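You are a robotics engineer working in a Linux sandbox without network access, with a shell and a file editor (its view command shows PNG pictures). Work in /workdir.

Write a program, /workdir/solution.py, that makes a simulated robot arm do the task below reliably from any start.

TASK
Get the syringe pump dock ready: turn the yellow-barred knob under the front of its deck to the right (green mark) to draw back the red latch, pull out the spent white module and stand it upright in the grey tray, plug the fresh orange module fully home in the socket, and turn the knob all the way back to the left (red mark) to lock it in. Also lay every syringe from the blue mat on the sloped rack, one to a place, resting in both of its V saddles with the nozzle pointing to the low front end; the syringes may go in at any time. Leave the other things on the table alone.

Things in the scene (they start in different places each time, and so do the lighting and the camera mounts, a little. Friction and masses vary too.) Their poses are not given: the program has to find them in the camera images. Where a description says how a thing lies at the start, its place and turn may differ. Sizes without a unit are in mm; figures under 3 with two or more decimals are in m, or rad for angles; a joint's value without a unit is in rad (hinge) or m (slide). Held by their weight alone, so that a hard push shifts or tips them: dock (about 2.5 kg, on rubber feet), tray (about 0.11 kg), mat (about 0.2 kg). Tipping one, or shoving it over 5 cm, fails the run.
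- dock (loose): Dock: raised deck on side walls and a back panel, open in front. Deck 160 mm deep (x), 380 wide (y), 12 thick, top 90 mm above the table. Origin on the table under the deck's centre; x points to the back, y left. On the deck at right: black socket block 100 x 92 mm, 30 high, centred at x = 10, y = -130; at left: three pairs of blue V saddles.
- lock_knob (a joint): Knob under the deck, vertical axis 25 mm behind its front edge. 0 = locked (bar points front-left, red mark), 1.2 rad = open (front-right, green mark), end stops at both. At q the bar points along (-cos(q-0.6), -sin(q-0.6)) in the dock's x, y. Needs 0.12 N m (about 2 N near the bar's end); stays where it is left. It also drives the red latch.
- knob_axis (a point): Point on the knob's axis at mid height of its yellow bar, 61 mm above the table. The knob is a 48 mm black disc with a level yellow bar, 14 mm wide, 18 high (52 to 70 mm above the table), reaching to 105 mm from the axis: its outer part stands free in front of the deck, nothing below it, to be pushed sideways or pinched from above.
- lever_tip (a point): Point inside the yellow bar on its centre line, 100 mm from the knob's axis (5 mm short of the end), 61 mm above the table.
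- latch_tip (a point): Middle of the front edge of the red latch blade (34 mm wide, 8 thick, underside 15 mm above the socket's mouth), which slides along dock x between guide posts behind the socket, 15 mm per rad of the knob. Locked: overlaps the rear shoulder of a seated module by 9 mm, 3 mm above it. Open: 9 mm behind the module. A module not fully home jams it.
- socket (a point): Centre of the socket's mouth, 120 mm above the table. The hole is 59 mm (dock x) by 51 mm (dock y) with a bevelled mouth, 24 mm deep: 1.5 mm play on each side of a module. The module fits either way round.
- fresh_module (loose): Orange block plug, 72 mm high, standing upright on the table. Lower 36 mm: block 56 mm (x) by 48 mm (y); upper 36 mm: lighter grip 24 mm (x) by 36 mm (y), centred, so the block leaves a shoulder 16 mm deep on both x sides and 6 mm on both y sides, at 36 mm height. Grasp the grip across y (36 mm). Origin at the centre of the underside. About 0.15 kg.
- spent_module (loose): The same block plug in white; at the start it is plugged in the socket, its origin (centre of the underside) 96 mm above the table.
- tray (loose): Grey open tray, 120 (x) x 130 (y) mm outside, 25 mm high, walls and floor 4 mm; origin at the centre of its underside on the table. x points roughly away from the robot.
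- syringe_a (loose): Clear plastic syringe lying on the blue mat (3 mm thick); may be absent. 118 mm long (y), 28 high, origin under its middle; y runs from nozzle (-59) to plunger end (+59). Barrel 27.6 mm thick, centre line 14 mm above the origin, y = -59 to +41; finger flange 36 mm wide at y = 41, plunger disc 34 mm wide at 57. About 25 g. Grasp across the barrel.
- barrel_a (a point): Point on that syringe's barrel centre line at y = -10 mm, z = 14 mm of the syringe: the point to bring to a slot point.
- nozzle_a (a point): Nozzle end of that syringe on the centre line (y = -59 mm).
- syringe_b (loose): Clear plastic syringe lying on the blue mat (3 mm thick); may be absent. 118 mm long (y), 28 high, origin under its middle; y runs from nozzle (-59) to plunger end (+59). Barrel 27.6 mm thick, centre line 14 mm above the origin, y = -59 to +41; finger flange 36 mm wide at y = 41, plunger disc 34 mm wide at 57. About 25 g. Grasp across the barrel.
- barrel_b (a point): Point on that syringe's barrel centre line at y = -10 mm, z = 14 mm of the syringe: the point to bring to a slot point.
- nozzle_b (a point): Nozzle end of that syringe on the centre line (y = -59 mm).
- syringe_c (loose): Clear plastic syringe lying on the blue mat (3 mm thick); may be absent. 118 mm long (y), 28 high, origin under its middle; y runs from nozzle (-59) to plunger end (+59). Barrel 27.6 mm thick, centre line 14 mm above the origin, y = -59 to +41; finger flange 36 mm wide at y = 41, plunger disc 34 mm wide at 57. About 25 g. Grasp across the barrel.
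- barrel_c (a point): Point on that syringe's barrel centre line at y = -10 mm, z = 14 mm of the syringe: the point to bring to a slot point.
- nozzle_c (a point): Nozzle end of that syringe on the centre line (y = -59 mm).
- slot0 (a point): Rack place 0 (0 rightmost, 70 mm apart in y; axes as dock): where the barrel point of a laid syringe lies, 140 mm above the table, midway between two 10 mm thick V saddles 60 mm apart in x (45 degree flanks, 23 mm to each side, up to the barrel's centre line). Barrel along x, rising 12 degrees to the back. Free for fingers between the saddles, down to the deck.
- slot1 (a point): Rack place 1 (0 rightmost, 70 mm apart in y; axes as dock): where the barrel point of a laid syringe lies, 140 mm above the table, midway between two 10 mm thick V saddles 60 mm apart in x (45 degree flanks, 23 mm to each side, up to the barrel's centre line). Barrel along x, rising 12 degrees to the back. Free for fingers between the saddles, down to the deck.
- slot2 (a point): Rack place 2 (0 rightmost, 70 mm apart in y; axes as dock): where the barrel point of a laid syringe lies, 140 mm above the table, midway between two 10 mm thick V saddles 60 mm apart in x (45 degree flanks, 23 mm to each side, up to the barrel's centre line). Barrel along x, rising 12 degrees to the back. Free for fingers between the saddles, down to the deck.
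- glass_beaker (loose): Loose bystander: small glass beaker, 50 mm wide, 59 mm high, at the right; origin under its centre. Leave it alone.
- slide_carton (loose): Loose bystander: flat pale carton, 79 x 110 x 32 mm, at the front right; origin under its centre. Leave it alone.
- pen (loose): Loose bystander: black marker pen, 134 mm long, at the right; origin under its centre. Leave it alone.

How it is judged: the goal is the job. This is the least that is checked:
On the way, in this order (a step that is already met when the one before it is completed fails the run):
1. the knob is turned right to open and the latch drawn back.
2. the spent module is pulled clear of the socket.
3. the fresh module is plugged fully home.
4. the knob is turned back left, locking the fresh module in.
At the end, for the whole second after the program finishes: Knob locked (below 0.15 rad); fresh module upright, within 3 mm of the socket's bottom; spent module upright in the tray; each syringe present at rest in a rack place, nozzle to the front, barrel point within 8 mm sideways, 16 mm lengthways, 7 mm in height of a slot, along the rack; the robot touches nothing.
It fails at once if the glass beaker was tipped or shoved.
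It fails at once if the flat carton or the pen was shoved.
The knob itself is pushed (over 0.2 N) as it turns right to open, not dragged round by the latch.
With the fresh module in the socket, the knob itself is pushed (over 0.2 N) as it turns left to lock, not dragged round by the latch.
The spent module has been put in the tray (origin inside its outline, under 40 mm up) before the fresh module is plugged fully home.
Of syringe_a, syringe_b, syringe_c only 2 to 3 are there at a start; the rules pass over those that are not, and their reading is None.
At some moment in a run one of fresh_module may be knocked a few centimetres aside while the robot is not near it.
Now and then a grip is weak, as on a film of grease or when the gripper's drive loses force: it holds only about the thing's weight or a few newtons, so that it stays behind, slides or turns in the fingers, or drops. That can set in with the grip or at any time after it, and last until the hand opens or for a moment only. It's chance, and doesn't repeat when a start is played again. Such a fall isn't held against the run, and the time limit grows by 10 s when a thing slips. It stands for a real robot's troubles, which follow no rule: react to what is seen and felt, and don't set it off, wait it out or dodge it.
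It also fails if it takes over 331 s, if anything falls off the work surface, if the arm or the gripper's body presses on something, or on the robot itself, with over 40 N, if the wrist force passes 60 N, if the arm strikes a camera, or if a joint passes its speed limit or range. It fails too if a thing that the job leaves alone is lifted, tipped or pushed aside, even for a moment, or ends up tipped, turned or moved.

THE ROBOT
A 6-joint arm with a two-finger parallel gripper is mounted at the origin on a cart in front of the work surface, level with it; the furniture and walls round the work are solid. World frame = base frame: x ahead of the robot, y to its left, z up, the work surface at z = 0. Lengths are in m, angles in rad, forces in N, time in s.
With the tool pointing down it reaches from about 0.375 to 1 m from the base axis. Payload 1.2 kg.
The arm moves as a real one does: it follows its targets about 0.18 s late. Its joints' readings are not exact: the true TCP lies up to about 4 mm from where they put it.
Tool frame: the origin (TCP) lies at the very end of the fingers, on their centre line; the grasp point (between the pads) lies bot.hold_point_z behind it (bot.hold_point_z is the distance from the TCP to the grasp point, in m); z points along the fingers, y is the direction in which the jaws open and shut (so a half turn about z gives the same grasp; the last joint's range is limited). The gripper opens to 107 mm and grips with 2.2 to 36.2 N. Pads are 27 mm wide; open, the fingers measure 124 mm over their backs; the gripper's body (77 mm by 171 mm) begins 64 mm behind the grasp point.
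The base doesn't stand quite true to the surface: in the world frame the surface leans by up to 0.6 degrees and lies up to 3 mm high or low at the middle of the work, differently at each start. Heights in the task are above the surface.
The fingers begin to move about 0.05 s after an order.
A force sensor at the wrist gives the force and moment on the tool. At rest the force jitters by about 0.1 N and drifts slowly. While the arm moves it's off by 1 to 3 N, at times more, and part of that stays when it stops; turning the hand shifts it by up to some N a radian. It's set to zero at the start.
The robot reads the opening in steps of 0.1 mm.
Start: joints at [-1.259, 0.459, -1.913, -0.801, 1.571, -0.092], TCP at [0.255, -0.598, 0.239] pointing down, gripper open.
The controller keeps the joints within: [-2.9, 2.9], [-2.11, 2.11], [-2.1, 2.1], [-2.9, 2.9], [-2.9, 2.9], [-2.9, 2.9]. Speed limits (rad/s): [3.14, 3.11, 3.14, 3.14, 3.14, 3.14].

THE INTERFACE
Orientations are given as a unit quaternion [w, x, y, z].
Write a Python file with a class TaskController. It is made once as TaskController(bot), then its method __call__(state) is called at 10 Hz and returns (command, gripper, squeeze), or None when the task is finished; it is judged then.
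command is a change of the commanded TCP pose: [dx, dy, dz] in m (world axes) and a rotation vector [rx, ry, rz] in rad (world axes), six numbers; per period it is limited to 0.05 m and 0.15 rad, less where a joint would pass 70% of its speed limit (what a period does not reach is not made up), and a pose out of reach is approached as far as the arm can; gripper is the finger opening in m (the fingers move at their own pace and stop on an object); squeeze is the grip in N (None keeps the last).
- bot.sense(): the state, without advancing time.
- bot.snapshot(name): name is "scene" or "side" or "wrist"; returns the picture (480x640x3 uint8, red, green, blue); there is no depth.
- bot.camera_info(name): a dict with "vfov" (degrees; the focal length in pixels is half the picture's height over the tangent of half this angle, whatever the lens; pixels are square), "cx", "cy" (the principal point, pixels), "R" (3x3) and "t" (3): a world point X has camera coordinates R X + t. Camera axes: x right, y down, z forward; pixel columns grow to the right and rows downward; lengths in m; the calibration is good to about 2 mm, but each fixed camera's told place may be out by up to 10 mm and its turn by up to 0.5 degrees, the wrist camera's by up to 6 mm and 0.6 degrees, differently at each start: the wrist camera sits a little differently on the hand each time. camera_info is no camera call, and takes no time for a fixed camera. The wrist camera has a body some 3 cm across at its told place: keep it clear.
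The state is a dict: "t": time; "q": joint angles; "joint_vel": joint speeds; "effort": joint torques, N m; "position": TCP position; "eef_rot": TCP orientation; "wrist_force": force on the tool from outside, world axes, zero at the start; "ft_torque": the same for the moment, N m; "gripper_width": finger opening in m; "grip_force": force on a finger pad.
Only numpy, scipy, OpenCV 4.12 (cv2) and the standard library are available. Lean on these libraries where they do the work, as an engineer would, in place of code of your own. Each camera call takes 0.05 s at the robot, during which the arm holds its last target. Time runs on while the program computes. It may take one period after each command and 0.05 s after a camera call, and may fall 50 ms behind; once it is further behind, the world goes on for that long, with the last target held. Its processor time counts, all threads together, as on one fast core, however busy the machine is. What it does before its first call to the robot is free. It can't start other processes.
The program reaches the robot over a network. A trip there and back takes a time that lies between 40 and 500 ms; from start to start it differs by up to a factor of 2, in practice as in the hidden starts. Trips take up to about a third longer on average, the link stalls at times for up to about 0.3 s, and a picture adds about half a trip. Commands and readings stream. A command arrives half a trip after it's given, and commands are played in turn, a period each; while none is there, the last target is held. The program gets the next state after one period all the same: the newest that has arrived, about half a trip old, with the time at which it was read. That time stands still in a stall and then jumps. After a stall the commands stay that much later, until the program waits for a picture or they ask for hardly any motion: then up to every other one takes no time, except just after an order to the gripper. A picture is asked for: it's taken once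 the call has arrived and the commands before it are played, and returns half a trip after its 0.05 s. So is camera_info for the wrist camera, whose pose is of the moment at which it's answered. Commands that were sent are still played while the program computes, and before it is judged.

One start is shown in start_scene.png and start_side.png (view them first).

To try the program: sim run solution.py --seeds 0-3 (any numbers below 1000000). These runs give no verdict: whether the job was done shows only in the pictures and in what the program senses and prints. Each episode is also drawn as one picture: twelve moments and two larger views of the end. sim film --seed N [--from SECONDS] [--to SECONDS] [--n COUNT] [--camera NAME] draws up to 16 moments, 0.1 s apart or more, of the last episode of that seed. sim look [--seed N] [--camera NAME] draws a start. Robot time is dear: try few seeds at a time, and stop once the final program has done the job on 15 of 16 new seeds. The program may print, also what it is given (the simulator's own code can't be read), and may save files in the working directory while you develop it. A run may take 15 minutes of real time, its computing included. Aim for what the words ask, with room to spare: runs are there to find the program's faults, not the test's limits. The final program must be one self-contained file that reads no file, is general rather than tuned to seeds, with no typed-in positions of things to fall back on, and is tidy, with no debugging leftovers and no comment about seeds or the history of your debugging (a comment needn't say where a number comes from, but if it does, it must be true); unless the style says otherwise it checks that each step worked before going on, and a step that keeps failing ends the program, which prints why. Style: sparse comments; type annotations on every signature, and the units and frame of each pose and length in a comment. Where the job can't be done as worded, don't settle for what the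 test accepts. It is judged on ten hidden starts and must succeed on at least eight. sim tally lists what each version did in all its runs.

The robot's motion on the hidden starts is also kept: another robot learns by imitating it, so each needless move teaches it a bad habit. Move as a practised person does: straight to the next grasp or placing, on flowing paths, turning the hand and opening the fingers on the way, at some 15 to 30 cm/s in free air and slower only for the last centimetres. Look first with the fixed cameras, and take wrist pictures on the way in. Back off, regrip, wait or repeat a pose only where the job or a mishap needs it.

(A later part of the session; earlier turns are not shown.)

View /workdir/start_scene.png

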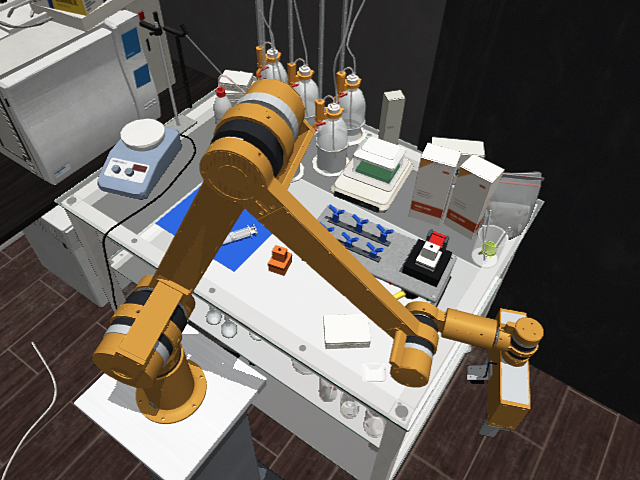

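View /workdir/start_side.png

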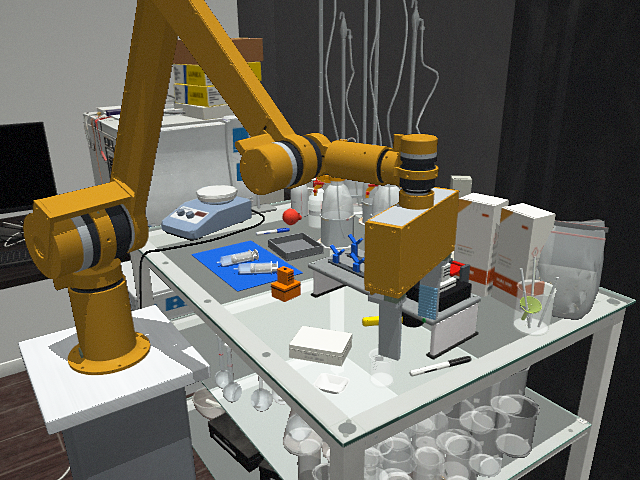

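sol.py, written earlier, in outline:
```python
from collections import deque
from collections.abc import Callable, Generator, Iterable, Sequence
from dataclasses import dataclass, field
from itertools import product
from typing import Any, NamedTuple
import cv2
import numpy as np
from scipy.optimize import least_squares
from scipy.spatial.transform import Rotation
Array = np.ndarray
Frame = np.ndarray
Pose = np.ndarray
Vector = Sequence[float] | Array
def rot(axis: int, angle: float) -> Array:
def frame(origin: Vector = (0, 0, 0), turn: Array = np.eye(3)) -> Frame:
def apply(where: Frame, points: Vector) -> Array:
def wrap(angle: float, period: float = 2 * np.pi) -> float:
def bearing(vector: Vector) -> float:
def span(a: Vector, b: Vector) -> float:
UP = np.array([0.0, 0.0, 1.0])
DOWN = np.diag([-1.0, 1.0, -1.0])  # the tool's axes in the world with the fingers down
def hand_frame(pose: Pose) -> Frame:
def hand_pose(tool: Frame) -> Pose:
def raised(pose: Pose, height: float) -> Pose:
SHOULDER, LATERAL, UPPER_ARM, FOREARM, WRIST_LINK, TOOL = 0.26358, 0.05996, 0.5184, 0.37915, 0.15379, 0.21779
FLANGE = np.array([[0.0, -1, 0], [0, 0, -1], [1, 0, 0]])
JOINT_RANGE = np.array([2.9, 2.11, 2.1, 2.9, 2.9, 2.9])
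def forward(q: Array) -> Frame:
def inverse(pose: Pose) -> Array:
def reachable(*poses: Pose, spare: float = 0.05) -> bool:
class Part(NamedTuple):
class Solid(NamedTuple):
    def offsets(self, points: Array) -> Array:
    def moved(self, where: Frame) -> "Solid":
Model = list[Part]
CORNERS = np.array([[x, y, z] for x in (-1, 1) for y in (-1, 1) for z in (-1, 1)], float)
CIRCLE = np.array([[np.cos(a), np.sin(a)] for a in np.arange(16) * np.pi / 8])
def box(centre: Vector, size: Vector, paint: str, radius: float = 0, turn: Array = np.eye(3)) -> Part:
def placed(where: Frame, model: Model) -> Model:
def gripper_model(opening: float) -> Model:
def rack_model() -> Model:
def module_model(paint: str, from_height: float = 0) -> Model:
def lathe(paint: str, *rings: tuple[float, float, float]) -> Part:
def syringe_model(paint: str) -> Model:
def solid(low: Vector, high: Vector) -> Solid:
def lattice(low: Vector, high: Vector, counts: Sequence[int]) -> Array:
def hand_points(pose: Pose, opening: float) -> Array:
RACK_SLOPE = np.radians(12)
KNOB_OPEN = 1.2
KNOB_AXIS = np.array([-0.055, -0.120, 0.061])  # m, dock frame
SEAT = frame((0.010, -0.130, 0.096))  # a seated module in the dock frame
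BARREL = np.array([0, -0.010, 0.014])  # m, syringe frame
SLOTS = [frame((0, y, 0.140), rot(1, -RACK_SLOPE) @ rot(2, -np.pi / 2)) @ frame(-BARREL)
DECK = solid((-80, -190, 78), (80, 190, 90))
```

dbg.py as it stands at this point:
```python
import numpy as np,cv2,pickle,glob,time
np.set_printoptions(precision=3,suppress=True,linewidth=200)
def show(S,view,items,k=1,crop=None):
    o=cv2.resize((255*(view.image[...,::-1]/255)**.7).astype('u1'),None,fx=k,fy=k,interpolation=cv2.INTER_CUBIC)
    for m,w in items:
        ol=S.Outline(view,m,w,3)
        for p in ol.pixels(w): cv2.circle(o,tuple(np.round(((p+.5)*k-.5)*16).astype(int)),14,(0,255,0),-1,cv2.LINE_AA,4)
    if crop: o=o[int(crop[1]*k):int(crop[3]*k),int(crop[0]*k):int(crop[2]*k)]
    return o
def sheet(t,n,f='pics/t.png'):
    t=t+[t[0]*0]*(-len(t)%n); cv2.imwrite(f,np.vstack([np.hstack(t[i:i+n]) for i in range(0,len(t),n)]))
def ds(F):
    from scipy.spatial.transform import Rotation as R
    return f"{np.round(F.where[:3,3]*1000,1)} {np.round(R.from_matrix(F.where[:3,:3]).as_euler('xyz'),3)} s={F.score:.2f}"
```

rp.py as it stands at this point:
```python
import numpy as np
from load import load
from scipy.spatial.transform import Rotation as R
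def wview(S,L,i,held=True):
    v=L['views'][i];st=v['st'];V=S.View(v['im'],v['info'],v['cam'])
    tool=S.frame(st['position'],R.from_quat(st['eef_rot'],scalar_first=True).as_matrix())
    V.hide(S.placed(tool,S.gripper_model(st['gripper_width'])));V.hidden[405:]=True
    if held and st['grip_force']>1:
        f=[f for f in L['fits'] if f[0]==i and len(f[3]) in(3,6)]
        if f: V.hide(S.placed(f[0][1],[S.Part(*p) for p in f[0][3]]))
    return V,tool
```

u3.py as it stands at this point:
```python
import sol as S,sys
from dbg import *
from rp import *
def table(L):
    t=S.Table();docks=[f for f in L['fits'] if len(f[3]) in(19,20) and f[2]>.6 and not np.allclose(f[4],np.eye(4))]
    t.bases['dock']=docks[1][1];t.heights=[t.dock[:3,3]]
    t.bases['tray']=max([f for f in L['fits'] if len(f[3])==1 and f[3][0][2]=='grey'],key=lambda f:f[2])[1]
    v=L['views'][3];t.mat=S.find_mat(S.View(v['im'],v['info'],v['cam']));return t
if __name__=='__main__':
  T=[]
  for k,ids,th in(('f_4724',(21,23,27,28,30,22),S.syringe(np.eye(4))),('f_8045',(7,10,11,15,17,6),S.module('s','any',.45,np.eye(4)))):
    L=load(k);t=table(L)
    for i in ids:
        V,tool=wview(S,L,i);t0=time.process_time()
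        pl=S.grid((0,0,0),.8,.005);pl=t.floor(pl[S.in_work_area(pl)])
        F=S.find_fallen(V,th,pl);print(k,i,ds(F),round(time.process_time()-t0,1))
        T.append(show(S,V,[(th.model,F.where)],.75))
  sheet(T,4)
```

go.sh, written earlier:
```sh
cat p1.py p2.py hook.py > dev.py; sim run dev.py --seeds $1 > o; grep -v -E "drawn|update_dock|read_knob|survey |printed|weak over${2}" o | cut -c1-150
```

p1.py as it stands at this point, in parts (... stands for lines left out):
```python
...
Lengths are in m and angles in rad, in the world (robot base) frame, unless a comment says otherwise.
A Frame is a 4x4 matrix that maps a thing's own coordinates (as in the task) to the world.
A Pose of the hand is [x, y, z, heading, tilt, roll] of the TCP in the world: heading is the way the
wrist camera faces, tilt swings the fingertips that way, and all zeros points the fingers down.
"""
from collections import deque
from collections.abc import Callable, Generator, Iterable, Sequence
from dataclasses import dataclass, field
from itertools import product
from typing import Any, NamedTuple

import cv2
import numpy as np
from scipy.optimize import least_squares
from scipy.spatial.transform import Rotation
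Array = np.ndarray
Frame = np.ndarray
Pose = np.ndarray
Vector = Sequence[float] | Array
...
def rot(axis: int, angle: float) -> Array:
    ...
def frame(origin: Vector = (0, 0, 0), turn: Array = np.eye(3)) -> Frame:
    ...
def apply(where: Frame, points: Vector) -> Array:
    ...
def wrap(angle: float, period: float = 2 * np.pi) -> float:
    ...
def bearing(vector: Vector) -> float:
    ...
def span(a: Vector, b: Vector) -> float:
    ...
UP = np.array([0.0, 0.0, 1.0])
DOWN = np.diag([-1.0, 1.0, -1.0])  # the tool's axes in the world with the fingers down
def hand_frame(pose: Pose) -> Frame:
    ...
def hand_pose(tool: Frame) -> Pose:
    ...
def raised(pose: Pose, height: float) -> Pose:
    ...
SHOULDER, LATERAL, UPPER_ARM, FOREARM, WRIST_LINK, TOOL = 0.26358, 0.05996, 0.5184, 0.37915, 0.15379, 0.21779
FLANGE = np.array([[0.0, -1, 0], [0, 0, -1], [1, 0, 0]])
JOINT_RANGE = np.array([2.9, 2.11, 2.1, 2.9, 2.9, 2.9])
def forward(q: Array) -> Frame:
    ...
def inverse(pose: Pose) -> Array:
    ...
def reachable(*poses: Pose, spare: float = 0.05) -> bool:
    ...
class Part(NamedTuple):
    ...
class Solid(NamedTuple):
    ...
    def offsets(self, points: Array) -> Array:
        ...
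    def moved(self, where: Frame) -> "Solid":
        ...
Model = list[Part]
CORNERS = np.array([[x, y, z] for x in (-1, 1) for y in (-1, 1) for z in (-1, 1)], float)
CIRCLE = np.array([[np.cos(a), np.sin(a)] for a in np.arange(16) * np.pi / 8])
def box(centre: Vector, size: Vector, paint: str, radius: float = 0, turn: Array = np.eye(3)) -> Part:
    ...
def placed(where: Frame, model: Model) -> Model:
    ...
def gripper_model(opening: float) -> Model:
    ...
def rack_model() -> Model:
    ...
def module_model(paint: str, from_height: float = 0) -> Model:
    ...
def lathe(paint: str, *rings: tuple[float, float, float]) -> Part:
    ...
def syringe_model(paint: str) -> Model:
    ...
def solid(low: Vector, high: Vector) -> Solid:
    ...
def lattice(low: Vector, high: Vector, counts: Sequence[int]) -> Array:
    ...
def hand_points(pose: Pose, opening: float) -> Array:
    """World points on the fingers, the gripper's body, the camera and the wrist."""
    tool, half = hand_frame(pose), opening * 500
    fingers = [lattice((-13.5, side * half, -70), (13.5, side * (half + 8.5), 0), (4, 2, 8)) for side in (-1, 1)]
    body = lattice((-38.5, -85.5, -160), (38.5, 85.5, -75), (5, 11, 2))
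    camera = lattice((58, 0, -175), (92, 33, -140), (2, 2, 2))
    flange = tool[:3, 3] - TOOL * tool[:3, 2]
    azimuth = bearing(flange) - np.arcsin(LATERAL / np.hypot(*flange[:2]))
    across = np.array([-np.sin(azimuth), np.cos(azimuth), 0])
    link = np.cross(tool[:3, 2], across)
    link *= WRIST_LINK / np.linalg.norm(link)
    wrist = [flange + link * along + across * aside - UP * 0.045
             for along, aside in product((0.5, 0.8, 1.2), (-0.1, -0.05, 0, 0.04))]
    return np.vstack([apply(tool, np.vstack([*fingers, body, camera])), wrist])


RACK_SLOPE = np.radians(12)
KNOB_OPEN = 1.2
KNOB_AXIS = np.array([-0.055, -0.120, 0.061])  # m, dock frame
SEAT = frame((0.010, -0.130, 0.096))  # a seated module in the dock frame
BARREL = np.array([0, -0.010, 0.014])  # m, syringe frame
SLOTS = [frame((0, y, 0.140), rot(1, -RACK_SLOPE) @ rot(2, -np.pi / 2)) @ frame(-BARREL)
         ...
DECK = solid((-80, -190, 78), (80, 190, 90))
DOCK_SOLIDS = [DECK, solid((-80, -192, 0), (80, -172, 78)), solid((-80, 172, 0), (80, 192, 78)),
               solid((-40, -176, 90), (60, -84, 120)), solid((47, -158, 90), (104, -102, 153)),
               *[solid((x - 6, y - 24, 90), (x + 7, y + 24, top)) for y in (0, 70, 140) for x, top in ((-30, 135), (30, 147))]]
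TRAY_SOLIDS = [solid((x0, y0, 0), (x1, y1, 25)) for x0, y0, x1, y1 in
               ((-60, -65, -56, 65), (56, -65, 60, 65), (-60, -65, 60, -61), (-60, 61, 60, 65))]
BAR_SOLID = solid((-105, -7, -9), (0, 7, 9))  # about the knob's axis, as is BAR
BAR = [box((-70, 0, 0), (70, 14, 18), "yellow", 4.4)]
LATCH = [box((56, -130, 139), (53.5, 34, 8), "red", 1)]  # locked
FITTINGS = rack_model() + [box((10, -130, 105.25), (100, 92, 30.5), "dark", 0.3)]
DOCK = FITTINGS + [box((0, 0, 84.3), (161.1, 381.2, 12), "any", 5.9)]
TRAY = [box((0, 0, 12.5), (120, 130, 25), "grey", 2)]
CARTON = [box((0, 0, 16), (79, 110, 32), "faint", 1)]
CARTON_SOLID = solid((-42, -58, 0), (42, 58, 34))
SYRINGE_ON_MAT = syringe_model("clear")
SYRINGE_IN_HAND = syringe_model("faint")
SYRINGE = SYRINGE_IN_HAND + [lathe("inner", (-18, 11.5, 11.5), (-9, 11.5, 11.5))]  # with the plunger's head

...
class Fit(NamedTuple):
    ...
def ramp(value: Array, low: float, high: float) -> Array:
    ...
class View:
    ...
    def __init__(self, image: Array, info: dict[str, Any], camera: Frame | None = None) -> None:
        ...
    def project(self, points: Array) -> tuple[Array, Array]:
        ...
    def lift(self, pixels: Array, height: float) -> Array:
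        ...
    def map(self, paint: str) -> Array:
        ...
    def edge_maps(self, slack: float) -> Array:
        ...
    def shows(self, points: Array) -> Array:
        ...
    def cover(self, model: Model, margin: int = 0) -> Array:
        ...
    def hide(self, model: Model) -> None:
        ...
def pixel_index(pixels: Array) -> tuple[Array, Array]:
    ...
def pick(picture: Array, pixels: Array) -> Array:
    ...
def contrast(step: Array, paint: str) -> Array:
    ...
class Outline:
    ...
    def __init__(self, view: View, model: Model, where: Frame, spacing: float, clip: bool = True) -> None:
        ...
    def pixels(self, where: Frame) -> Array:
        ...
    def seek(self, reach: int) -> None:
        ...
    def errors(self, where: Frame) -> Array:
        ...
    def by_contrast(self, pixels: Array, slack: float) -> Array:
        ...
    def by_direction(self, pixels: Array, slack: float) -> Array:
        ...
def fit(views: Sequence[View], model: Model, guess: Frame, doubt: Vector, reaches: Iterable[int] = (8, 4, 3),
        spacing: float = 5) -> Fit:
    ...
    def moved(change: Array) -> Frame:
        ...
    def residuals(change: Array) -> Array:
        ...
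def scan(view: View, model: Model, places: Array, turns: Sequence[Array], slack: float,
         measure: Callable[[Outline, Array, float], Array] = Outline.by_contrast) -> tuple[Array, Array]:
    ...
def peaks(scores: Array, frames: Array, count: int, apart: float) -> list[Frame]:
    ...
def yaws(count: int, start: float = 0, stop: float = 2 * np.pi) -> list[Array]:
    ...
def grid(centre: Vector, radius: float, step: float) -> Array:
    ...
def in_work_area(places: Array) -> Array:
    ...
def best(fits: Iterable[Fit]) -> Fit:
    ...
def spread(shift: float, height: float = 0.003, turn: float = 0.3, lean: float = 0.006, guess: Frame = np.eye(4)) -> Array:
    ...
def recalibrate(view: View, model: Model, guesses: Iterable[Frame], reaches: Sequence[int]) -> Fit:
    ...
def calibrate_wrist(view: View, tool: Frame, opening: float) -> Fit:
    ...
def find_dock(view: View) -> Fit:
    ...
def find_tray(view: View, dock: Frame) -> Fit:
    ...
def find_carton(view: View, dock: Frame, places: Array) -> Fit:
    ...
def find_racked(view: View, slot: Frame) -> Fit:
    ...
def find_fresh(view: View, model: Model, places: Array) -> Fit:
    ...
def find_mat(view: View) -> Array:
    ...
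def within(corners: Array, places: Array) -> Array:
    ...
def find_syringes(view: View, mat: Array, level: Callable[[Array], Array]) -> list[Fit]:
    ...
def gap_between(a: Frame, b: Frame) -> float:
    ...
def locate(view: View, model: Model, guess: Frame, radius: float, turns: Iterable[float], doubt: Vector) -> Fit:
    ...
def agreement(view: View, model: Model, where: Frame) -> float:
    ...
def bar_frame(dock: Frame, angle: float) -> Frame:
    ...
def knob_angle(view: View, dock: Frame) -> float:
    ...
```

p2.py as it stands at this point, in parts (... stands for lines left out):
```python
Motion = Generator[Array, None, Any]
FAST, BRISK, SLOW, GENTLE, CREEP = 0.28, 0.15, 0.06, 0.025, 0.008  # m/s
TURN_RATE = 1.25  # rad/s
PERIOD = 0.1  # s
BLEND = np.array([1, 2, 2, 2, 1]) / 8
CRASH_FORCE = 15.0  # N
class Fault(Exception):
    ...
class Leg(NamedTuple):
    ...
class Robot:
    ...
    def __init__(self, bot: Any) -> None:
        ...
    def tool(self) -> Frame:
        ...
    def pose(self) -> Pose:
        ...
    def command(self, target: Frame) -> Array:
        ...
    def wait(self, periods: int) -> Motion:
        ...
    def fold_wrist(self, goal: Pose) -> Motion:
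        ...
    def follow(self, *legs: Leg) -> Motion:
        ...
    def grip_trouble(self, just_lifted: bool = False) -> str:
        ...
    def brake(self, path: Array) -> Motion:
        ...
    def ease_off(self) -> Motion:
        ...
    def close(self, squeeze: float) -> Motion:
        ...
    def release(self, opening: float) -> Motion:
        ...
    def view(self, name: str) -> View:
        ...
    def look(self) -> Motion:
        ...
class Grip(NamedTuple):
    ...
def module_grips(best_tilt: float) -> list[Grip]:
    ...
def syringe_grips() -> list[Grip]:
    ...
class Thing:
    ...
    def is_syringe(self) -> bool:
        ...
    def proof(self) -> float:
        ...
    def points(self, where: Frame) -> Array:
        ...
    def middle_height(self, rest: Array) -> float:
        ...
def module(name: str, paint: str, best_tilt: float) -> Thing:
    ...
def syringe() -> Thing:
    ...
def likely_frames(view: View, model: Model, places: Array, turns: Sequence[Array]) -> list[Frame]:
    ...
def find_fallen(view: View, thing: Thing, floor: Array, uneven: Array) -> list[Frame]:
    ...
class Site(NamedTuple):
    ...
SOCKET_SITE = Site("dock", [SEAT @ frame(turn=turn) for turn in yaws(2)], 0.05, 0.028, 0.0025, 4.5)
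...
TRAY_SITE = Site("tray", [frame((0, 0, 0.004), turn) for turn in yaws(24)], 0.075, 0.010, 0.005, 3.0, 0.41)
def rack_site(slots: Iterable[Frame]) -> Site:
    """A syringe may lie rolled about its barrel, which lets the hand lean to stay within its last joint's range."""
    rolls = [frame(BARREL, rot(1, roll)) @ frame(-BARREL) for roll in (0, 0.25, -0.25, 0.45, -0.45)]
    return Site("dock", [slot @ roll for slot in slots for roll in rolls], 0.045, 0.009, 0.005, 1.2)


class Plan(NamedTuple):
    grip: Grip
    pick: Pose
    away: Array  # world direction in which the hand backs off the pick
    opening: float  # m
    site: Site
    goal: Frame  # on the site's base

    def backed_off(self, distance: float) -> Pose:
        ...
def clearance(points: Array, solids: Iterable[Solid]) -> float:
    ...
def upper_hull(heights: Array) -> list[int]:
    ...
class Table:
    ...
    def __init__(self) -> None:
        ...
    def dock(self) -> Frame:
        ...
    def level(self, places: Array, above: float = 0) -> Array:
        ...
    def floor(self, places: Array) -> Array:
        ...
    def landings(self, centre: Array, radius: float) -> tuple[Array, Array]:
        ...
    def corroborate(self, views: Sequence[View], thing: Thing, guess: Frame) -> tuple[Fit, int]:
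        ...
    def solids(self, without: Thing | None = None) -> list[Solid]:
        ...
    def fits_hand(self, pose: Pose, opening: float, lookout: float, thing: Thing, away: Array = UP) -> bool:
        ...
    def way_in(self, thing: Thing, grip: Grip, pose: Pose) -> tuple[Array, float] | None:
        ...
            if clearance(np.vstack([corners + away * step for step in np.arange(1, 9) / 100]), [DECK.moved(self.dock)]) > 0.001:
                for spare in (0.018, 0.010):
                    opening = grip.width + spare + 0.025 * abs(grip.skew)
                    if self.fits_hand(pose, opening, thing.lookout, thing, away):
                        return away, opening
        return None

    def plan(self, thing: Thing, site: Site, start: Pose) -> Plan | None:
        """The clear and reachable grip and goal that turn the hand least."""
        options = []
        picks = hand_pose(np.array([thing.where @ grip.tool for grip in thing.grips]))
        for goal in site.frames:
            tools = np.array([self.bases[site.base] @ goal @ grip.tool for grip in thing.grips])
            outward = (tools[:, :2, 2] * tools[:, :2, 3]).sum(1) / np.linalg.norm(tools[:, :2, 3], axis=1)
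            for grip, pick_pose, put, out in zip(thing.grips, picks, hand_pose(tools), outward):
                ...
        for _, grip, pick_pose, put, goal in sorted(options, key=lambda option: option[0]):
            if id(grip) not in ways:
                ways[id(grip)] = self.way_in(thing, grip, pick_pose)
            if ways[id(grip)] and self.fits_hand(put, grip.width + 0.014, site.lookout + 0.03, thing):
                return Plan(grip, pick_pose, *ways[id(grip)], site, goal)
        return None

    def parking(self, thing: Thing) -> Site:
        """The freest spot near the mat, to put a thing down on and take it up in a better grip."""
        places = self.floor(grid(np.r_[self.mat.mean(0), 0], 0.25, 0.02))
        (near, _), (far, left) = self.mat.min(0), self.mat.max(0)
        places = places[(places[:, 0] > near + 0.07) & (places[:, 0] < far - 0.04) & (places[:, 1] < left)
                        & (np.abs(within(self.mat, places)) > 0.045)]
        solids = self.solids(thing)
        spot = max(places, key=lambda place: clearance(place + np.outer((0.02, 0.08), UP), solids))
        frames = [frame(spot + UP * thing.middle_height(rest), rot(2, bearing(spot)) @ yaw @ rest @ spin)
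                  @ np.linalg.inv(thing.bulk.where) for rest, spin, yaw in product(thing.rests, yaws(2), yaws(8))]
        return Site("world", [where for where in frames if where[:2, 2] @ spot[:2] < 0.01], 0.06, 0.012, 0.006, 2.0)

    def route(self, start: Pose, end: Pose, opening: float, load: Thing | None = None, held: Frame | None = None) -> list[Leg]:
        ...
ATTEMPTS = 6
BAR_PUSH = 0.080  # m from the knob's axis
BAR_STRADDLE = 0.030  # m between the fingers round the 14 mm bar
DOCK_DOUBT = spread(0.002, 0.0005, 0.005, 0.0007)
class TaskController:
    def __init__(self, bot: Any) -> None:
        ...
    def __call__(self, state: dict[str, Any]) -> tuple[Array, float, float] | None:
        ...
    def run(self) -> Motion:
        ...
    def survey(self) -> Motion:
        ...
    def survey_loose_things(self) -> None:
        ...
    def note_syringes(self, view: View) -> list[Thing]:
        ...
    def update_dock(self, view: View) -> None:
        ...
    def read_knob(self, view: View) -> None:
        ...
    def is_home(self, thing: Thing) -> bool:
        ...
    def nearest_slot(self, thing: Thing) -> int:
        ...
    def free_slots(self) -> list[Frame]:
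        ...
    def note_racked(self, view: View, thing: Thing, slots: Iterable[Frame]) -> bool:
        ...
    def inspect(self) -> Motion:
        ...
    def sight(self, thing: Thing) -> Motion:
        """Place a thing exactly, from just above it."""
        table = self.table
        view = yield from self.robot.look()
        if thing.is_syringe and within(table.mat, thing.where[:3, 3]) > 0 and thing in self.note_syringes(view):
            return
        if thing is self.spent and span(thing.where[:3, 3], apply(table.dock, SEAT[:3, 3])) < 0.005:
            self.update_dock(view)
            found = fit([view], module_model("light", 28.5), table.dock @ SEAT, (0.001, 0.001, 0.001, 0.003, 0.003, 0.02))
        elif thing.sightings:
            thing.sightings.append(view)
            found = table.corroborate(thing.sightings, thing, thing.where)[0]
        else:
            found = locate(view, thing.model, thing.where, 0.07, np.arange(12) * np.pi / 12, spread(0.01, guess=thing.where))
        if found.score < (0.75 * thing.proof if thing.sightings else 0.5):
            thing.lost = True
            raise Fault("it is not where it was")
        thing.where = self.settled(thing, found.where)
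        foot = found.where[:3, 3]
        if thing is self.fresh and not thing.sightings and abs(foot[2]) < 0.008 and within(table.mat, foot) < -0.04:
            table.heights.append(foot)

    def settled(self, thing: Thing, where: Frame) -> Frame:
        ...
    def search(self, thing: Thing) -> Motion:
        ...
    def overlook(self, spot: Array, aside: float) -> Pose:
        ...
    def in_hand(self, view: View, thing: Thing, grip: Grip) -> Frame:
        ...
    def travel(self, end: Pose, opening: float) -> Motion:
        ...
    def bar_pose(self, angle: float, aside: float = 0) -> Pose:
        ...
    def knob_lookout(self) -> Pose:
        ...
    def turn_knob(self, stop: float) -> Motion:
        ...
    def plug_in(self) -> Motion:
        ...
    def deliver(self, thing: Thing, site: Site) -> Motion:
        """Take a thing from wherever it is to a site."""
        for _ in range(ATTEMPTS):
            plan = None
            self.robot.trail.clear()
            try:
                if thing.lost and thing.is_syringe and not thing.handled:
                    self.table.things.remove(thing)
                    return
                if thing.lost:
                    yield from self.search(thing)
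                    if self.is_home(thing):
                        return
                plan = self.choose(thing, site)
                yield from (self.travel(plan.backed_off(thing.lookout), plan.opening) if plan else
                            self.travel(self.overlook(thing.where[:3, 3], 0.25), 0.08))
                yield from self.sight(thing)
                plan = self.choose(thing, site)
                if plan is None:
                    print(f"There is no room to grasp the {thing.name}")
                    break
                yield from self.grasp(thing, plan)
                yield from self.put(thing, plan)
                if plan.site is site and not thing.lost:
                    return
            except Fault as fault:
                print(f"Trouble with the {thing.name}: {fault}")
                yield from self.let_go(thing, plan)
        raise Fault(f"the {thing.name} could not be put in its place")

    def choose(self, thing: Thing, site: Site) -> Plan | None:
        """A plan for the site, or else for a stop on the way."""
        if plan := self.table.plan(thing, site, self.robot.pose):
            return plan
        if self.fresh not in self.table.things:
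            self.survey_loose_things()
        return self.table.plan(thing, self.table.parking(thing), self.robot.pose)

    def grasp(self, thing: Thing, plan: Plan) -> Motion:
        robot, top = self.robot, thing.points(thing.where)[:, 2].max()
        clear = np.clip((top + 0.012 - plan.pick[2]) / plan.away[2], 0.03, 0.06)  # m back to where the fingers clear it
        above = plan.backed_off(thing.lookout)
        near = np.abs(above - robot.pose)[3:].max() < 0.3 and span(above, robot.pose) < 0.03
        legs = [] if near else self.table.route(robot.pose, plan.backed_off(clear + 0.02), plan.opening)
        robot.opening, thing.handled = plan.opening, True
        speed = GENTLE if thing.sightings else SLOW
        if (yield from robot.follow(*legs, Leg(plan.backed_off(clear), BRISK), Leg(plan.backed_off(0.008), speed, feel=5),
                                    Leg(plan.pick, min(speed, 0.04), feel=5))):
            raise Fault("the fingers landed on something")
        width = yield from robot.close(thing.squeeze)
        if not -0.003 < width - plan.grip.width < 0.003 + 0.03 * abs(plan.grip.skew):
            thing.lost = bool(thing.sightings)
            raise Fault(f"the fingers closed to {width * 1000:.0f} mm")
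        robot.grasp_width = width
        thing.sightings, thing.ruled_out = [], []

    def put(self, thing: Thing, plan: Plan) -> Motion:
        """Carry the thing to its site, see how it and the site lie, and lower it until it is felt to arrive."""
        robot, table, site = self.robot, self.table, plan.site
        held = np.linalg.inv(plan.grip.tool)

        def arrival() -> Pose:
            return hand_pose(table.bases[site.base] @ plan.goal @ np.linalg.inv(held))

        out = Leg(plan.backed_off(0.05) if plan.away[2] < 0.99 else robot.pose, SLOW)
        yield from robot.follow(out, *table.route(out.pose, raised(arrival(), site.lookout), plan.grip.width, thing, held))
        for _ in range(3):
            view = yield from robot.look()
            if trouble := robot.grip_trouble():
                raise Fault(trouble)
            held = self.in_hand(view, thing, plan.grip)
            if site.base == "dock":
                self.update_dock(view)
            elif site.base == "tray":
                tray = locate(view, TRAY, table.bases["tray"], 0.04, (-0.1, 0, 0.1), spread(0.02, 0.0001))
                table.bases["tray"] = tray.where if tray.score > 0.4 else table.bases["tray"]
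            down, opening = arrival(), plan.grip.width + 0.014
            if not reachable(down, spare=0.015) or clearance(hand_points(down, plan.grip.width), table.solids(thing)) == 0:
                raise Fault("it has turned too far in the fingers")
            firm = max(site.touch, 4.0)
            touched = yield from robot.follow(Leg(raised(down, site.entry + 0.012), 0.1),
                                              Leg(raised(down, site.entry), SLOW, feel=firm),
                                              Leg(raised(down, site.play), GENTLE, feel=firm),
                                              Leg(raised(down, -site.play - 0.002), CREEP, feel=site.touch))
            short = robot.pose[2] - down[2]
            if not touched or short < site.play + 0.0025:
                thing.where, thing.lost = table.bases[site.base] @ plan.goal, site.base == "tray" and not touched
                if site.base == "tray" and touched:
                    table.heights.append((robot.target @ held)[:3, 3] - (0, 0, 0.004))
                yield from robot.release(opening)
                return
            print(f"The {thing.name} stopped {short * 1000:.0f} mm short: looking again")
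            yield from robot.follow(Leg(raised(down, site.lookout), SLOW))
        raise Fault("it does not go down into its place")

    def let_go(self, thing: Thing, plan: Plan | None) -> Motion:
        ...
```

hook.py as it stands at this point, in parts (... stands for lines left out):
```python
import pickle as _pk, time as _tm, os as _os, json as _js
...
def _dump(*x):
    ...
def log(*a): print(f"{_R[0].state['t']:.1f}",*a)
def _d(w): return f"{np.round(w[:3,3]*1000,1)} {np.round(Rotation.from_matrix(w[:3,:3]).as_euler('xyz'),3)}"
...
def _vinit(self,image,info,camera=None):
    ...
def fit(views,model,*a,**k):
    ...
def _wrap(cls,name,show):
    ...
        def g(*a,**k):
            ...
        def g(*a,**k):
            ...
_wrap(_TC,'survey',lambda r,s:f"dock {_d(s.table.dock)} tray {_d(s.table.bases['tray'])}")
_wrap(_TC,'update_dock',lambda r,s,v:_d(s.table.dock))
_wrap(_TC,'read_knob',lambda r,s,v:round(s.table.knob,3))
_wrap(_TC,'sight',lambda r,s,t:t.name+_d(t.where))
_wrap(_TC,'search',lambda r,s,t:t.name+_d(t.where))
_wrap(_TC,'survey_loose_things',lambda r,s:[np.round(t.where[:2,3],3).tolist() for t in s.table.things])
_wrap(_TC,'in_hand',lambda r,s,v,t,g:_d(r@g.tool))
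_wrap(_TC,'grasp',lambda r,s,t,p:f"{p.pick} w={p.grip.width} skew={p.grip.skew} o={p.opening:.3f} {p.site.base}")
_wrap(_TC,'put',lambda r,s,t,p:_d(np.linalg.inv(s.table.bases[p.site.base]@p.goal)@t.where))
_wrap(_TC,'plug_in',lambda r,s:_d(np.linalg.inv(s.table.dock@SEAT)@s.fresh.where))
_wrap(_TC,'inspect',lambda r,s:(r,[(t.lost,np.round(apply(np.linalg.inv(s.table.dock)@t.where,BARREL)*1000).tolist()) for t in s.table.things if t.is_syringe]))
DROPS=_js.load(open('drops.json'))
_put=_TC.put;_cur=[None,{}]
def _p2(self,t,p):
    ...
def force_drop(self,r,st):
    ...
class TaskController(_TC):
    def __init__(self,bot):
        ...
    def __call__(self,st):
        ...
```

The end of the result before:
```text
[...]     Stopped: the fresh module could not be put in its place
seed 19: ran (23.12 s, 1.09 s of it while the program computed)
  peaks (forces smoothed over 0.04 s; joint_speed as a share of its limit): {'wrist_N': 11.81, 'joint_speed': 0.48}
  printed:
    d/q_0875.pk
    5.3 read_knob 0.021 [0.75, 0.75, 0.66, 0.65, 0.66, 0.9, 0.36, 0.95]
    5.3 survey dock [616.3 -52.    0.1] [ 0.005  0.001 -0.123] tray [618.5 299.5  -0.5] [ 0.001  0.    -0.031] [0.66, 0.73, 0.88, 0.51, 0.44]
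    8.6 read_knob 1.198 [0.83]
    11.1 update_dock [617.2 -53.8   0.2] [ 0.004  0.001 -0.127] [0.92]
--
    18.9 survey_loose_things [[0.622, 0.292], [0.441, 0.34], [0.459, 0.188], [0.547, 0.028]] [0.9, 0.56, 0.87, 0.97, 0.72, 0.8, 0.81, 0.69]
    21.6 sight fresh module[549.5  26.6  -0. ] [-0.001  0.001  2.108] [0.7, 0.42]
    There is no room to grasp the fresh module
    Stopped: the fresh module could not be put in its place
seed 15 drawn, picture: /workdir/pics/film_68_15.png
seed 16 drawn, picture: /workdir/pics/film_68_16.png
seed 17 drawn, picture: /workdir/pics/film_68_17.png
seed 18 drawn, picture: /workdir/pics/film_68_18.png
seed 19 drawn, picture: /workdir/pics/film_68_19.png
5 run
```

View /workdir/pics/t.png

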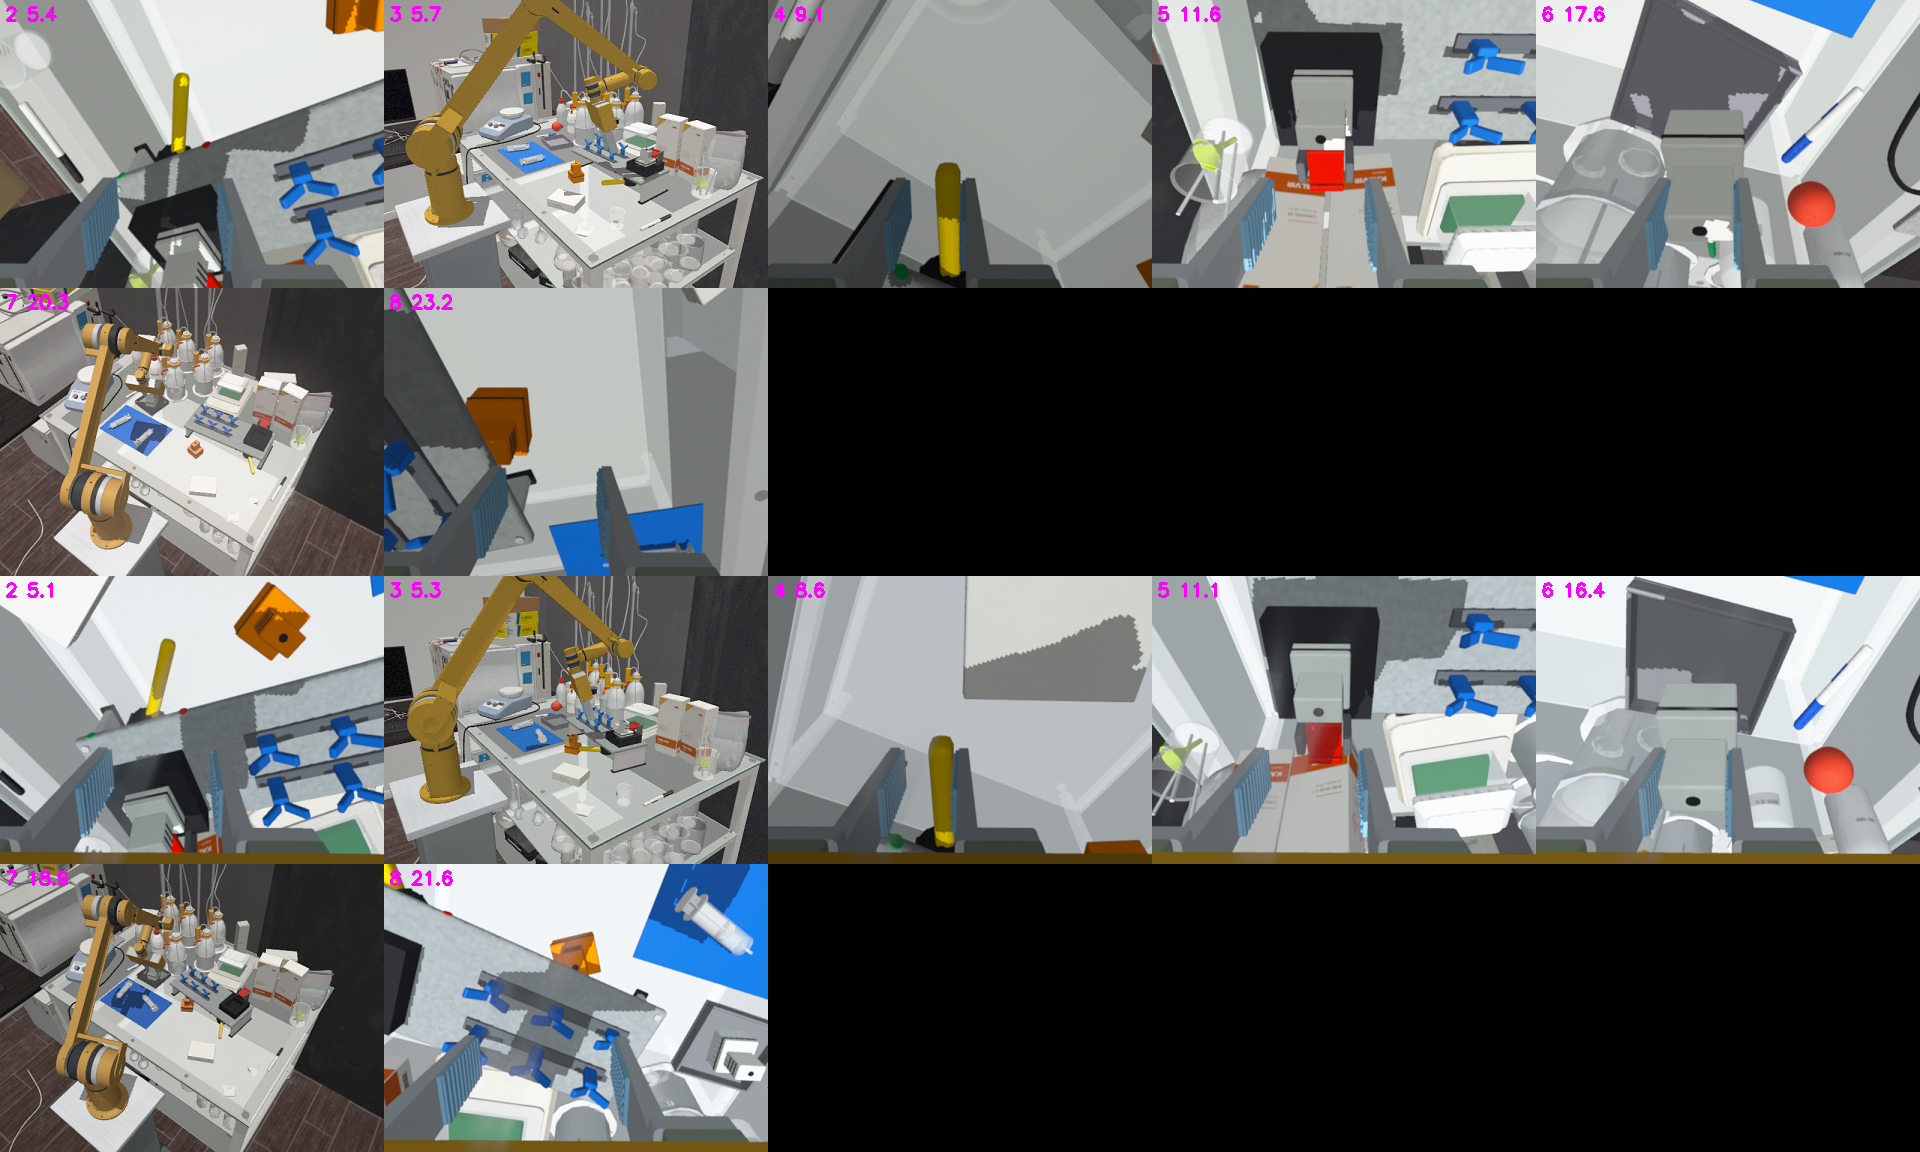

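```bash
cd /workdir && python3 - <<'E'
def sub(s,a,b):
    assert s.count(a)==1,(s.count(a),a)
    return s.replace(a,b)
def between(s,a,b,new):
    i=s.index(a);return s[:i]+new+s[s.index(b,i):]
s=open('p1.py').read()
s=sub(s,"(38.5, 85.5, -75), (5, 11, 2))","(38.5, 85.5, -75), (9, 9, 2))")
s=sub(s,"dataclass, field\n","dataclass, field, replace\n")
s=sub(s,'''DOCK = FITTINGS + [box((0, 0, 84.3), (161.1, 381.2, 12), "any", 5.9)]
''','''DECK_PLATE = [box((0, 0, 84.3), (161.1, 381.2, 12), "any", 5.9)]
DOCK = FITTINGS + DECK_PLATE
''')
open('p1.py','w').write(s)
s=open('p2.py').read()
s=sub(s,'''    site: Site
    goal: Frame  # on the site's base
''','''    site: Site | None  # None for a drag over the table
    goal: Frame  # on the site's base, or else in the world
''')
s=between(s,"    def parking(","        places = self.floor(grid(np.r_[self.mat",'''    def drag(self, thing: Thing) -> Plan | None:
        """For a module that stands at or under the deck's front edge: reach in low, and draw it out by its block."""
        local = np.linalg.inv(self.dock) @ thing.where
        travel = 0.048 + DECK.half[0] + local[0, 3]  # m
        if thing.is_syringe or local[2, 2] < 0.99 or local[2, 3] > 0.02 or not 0 < travel < 0.1:
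            return None
        twist = wrap(bearing(local[:3, 0]), np.pi / 2)
        for depth, tilt, turn, height in product((0.002, -0.004, -0.011, -0.018), (0.3, 0.45, 0.6, 0.75),
                                                 np.clip(twist, -0.3, 0.3) * np.array([1, 0.5, 0]), (0.014, 0.019, 0.024)):
            if depth < -0.005 and abs(twist - turn) > 0.3:  # a shallow pinch on a corner would squeeze it further in
                continue
            heading = bearing(self.dock[:3, 0]) + turn
            pose = np.r_[thing.where[:3, 3] + rot(2, heading) @ (depth, 0, height), heading, tilt, 0]
            tool, shift = hand_frame(pose), -self.dock[:3, 0] * travel
            width = np.ptp(thing.points(thing.where) @ tool[:3, 1])
            if reachable(pose + np.r_[shift, 0, 0, 0]) and self.fits_hand(pose, width + 0.016, thing.lookout, thing, -tool[:3, 2]):
                grip = Grip(np.linalg.inv(thing.where) @ tool, width, 0, twist - turn)
                return Plan(grip, pose, -tool[:3, 2], width + 0.016, None, frame(shift) @ thing.where)
        return None

    def stopover(self, thing: Thing, site: Site, start: Pose) -> Plan | None:
        """Put a thing down on the freest spot near the mat, in such a way that a grip for the site is then open."""
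''')
s=between(s,"        frames = [frame(spot + UP","    def route",'''        for rest, yaw, spin in product(thing.rests, yaws(8), yaws(2)):
            middle = frame(spot + UP * thing.middle_height(rest), rot(2, bearing(spot)) @ yaw @ rest @ spin)
            goal = middle @ np.linalg.inv(thing.bulk.where)
            plan = self.plan(thing, Site("world", [goal], 0.06, 0.012, 0.006, 2.0), start)
            if plan and self.plan(replace(thing, where=goal), site, start):
                return plan
        return None

''')
s=sub(s,'''        if plan := self.table.plan(thing, site, self.robot.pose):
''','''        if plan := self.table.plan(thing, site, self.robot.pose) or self.table.drag(thing):
''')
s=sub(s,"self.table.plan(thing, self.table.parking(thing), self.robot.pose)","self.table.stopover(thing, site, self.robot.pose)")
s=sub(s,'"""A plan for the site, or else for a stop on the way."""','"""A plan for the site, or else for a move that opens a way to it."""')
s=sub(s,"                yield from self.put(thing, plan)\n","                yield from self.put(thing, plan) if plan.site else self.draw_out(thing, plan)\n")
s=sub(s,"if not -0.003 < width - plan.grip.width < 0.003 + 0.03 * abs(plan.grip.skew):","if abs(width - plan.grip.width) > 0.003 + 0.06 * abs(plan.grip.skew):")
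s=sub(s,"    def put(self",'''    def draw_out(self, thing: Thing, plan: Plan) -> Motion:
        robot = self.robot
        robot.grasp_width = 0.0  # it rests on the table, and may turn between the pads
        yield from robot.follow(Leg(hand_pose(plan.goal @ plan.grip.tool), SLOW))
        yield from robot.release(plan.opening)
        thing.where = plan.goal

    def put(self''')
s=sub(s,'''        if thing is self.spent and span(thing.where[:3, 3], apply(table.dock, SEAT''','''        if thing.points(thing.where)[:, 2].max() < table.dock[2, 3] + 0.08:
            view.hide(placed(table.dock, DECK_PLATE))
        if thing is self.spent and span(thing.where[:3, 3], apply(table.dock, SEAT''')
s=sub(s,"speed = GENTLE if thing.sightings else SLOW","speed = GENTLE if thing.sightings or plan.away[2] < 0.99 else SLOW")
open('p2.py','w').write(s)
E
cat p1.py p2.py > sol.py; cat > u19.py <<'E'
import sol as S,sys
from dbg import *
from rp import *
from u3 import table
L=load('n_8880');t=table(L);t.knob=1.2;start=np.array([.6,.25,.15,.4,.45,0]);tm=0
for dx,dy,yaw0 in((.555,-.13,-.1),(.58,-.17,.12),(.62,-.06,-.12),(.655,-.15,.1)):
  t.bases['dock']=S.frame((dx,dy,t.dock[2,3]),S.rot(2,yaw0));print('dock',dx)
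  for d in(-.03,-.02,-.01,0,.01,.02,.03,.04):
    row=''
    for y in(0.0,.08,.135):
      for yaw in np.arange(12)*np.pi/12+.05:
        th=S.module('f','orange',.25);th.where=t.dock@S.frame((-.08-d,y,0),S.rot(2,yaw));t.things=[th];t0=time.process_time()
        p=t.plan(th,S.SOCKET_SITE,start)
        if p: row+='x' if p.grip.width<.03 else 't' if p.away[2]<.99 else 'y'
        else:
            p=t.drag(th);row+=str(int(p.pick[4]*10)) if p else '.'
        tm=max(tm,time.process_time()-t0)
      row+=' '
    print('%5.2f'%d,row)
print(tm)
E
python3 u19.py
```

```text
dock 0.555
-0.03 ............ ............ ............ 
-0.02 ............ ............ ............ 
-0.01 444444444444 33...333...3 ............ 
 0.00 444444444444 333333333334 333..3333..3 
 0.01 t33333333333 t33333333333 t44..3344..3 
 0.02 ttt3xxxxx33t tt33xxxxx33t ttxxxxxxxt3t 
 0.03 ytttxxxxxttt ytttxxxxxttt ytttxxxxtttt 
 0.04 yyyyyxxxyyyy yyyyyxxyyyyy yyyyyxxyyyyy 
dock 0.58
-0.03 777777777777 4....44....4 ............ 
-0.02 777777777777 44...444...4 ............ 
-0.01 444444444444 444444444444 .44....44... 
 0.00 444444444444 444444444444 334..3334..3 
 0.01 ttt3333xx333 t3t33333x333 t4t..344x..3 
 0.02 ttt3xxxxx33t ttt3xxxxx33t ttt3xxxxx33t 
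 0.03 ytttxxxxxttt ytttxxxxxttt ytttxxxxxttt 
 0.04 yyyyyxxxyyyy yyyyyxxyyyyy yyyyyxxyyyyy 
dock 0.62
-0.03 6....66....6 6....66....6 ............ 
-0.02 666666666666 666666666666 ............ 
-0.01 444444444444 444444444444 .44....44... 
 0.00 444444444444 444444444444 366..3366..3 
 0.01 t33333333333 t333x3333333 t44.x3444.tt 
 0.02 tttxxxxxxt3t tt3xxxxxxttt ttxxxxxxxttt 
 0.03 ytttxxxxxttt ytttxxxxxttt ytttxxxxtttt 
 0.04 yyyyyxxxyyyy yyyyyxxyyyyy yyyyyxxyyyyy 
dock 0.655
-0.03 777777777777 777777777777 ............ 
-0.02 777777777777 777777777777 ............ 
-0.01 444444444444 444444444444 .74....77... 
 0.00 t44444444444 444444444444 366..3366..3 
 0.01 ttt333xxx33t ttt3333xx333 t4t..344x.63 
 0.02 tttxxxxxx3tt tttxxxxxx33t tttxxxxxx33t 
 0.03 ytttxxxxxttt ytttxxxxxttt ytttxxxxtttt 
 0.04 yyyyyxxxyyyy yyyyyxxyyyyy yyyyyxxyyyyy 
0.45245247000001143
```

```bash
cd /workdir && python3 - <<'E'
def sub(s,a,b):
    assert s.count(a)==1,(s.count(a),a)
    return s.replace(a,b)
def between(s,a,b,new):
    i=s.index(a);return s[:i]+new+s[s.index(b,i):]
s=open('p2.py').read()
s=between(s,"        twist = wrap(bearing(local","    def stopover",'''        twist, shift = wrap(bearing(local[:3, 0]), np.pi / 2), -self.dock[:3, 0] * travel
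        turns = np.r_[np.clip(twist, -0.3, 0.3) * np.array([1, 0.5, 0]), 0.25]
        for spare, depth, tilt, turn, height in product((0.016, 0.008), (0.002, -0.004, -0.011, -0.018), (0.3, 0.45, 0.6, 0.75),
                                                        turns, (0.014, 0.019, 0.024)):  # m, m, rad, rad, m
            if depth < -0.005 and abs(twist - turn) > 0.3:  # a shallow pinch on a corner would squeeze it further in
                continue
            heading = bearing(self.dock[:3, 0]) + turn
            pose = np.r_[thing.where[:3, 3] + rot(2, heading) @ (depth, 0, height), heading, tilt, 0]
            tool = hand_frame(pose)
            width, away = np.ptp(thing.points(thing.where) @ tool[:3, 1]), -tool[:3, 2]
            if reachable(pose + np.r_[shift, 0, 0, 0]) and self.fits_hand(pose, width + spare, thing.lookout, thing, away):
                grip = Grip(np.linalg.inv(thing.where) @ tool, width, 0, twist - turn)
                return Plan(grip, pose, away, width + spare, None, frame(shift) @ thing.where)
        return None

''')
open('p2.py','w').write(s)
s=open('hook.py').read()
s=sub(s,"{p.site.base}","{p.site and p.site.base} away={p.away}")
open('hook.py','w').write(s)
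E
cat p1.py p2.py > sol.py; python3 u19.py | grep -E "^-0.01|^ 0.0[01]|^[0-9]"; bash go.sh 18-19 "|in_hand| put "
```

```text
-0.01 444444444444 33...333...3 ............ 
 0.00 444444444444 333333333334 333..3333..3 
 0.01 t33333333333 t33333333333 t44444444444 
-0.01 444444444444 444444444444 444...444... 
 0.00 444444444444 444444444444 334.43334443 
 0.01 ttt3333xx333 t3t33333x333 t4t44444x444 
-0.01 444444444444 444444444444 444...444... 
 0.00 444444444444 444444444444 366646666446 
 0.01 t33333333333 t333x3333333 t444x44444tt 
-0.01 444444444444 444444444444 474...477... 
 0.00 t44444444444 444444444444 766646666446 
 0.01 ttt333xxx33t ttt3333xx333 t4t44444x444 
1.0325372429999788
seed 18: ran (70.53 s, 1.88 s of it while the program computed)
  peaks (forces smoothed over 0.04 s; joint_speed as a share of its limit): {'wrist_N': 12.21, 'joint_speed': 0.48}
    d/q_8880.pk
    11.5 sight spent module[ 631.  -286.1   98.6] [-0.001 -0.003  0.077] [0.99]
    13.4 grasp [ 0.6343 -0.2858  0.1458  0.0774  0.4532 -0.0016] w=0.036 skew=0.0 o=0.054 tray away=[-0.0001  0.0015  1.    ] []
    20.1 survey_loose_things [[0.615, 0.295], [0.41, 0.337], [0.412, 0.177], [0.475, -0.063]] [0.97, 0.6, 0.9, 0.87, 0.61, 0.92, 0.88, 0.61]
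    23.0 sight fresh module[533.5 -59.6   2. ] [ 0.004 -0.001 -1.768] [0.4, 0.97]
    27.8 grasp [ 0.5355 -0.0594  0.016   0.0817  0.6     0.    ] w=0.06718811414481099 skew=-0.2789873535531884 o=0.083 None away=[-0.5628 -0.0461  0.
    32.2 sight fresh module[477.6 -64.6   2.2] [ 0.006  0.006 -1.759] [0.99, 0.41]
    34.2 grasp [ 0.4776 -0.0629  0.047   1.3844  0.2556 -0.0065] w=0.036 skew=0.0 o=0.054 dock away=[-0.0062  0.0012  1.    ] []
    41.4 plug_in [-0.  -0.2 -0.1] [ 0.009 -0.     0.001] [0.7]
    47.8 sight syringe[415.4 177.1   5.6] [-0.006 -0.003  1.517] [0.71, 0.7, 0.4, 0.79, 0.89, 0.35]
    49.9 grasp [ 0.4234  0.1767  0.0117 -0.0541  0.0065  0.0029] w=0.0274 skew=0 o=0.045 dock away=[-0.0002 -0.0029  1.    ] []
    59.5 sight syringe[414.6 338.7   6.2] [ 0.008  0.    -1.899] [0.61, 0.71, 0.3]
    61.6 grasp [ 0.407   0.3413  0.0122 -0.3282  0.0081  0.0004] w=0.0274 skew=0 o=0.045 dock away=[-0.0001 -0.0004  1.    ] []
    68.8 inspect (True, [(False, [1.0, 140.0, 139.0]), (False, [1.0, 70.0, 139.0])]) [0.33, 0.34, 0.4, 0.5, 0.32, 0.38, 0.56, 0.37]
    Done: the dock is ready
seed 19: ran (71.93 s, 2.19 s of it while the program computed)
  peaks (forces smoothed over 0.04 s; joint_speed as a share of its limit): {'wrist_N': 12.92, 'joint_speed': 0.49}
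    d/q_0875.pk
    11.1 sight spent module[ 611.  -184.5   95.4] [ 0.003  0.003 -0.129] [0.94]
    13.0 grasp [ 0.6146 -0.1851  0.1425 -0.1308  0.4475  0.0031] w=0.036 skew=0.0 o=0.054 tray away=[-0.0004 -0.0028  1.    ] []
    19.0 survey_loose_things [[0.622, 0.292], [0.441, 0.339], [0.453, 0.171], [0.547, 0.028]] [0.9, 0.53, 0.9, 0.9, 0.72, 0.8, 0.7, 0.71]
    21.6 sight fresh module[549.7  27.2   0.2] [0.003 0.001 2.103] [0.95, 0.95]
    25.0 grasp [ 0.5517  0.027   0.0142 -0.1264  0.45    0.    ] w=0.0738454335314129 skew=0.6585938804324085 o=0.090 None away=[-0.4315  0.0548  0.90
    29.0 sight fresh module[500.8  31.8   1.3] [0.002 0.002 2.099] [0.99, 0.36]
    30.9 grasp [ 0.5018  0.0302  0.046  -1.0419  0.2517 -0.0021] w=0.036 skew=0.0 o=0.054 dock away=[0.0018 0.001  1.    ] []
    38.1 plug_in [ 0.  -0.2 -0.7] [0.008 0.004 0.008] [0.71]
    44.5 sight syringe[461.  189.3   4.5] [-0.002 -0.003  2.862] [0.67, 0.63, 0.27]
    48.8 grasp [ 0.4632  0.1969  0.0105 -1.8508 -0.002  -0.0034] w=0.0274 skew=0 o=0.045 dock away=[ 0.0033 -0.001   1.    ] []
    56.6 sight syringe[446.  342.1   5.3] [ 0.009  0.002 -1.425] [0.74, 0.62, 0.29]
    58.7 grasp [0.4381 0.3409 0.0113 0.1453 0.009  0.0015] w=0.0274 skew=0 o=0.045 dock away=[ 0.0002 -0.0015  1.    ] []
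    58.8 WEAK 3.8 tick 2
    Trouble with the syringe: the grip went slack
    61.2 sight syringe[446.6 342.7   5.3] [ 0.008  0.001 -1.429] [0.7, 0.59, 0.27]
    63.3 grasp [0.4386 0.3415 0.0113 0.1422 0.0081 0.0012] w=0.0274 skew=0 o=0.045 dock away=[ 0.0002 -0.0012  1.    ] []
    70.2 inspect (True, [(False, [1.0, 70.0, 139.0]), (False, [1.0, 140.0, 140.0])]) [0.3, 0.34, 0.23, 0.23, 0.21, 0.09, 0.37, 0.42]
    Done: the dock is ready
2 run
```

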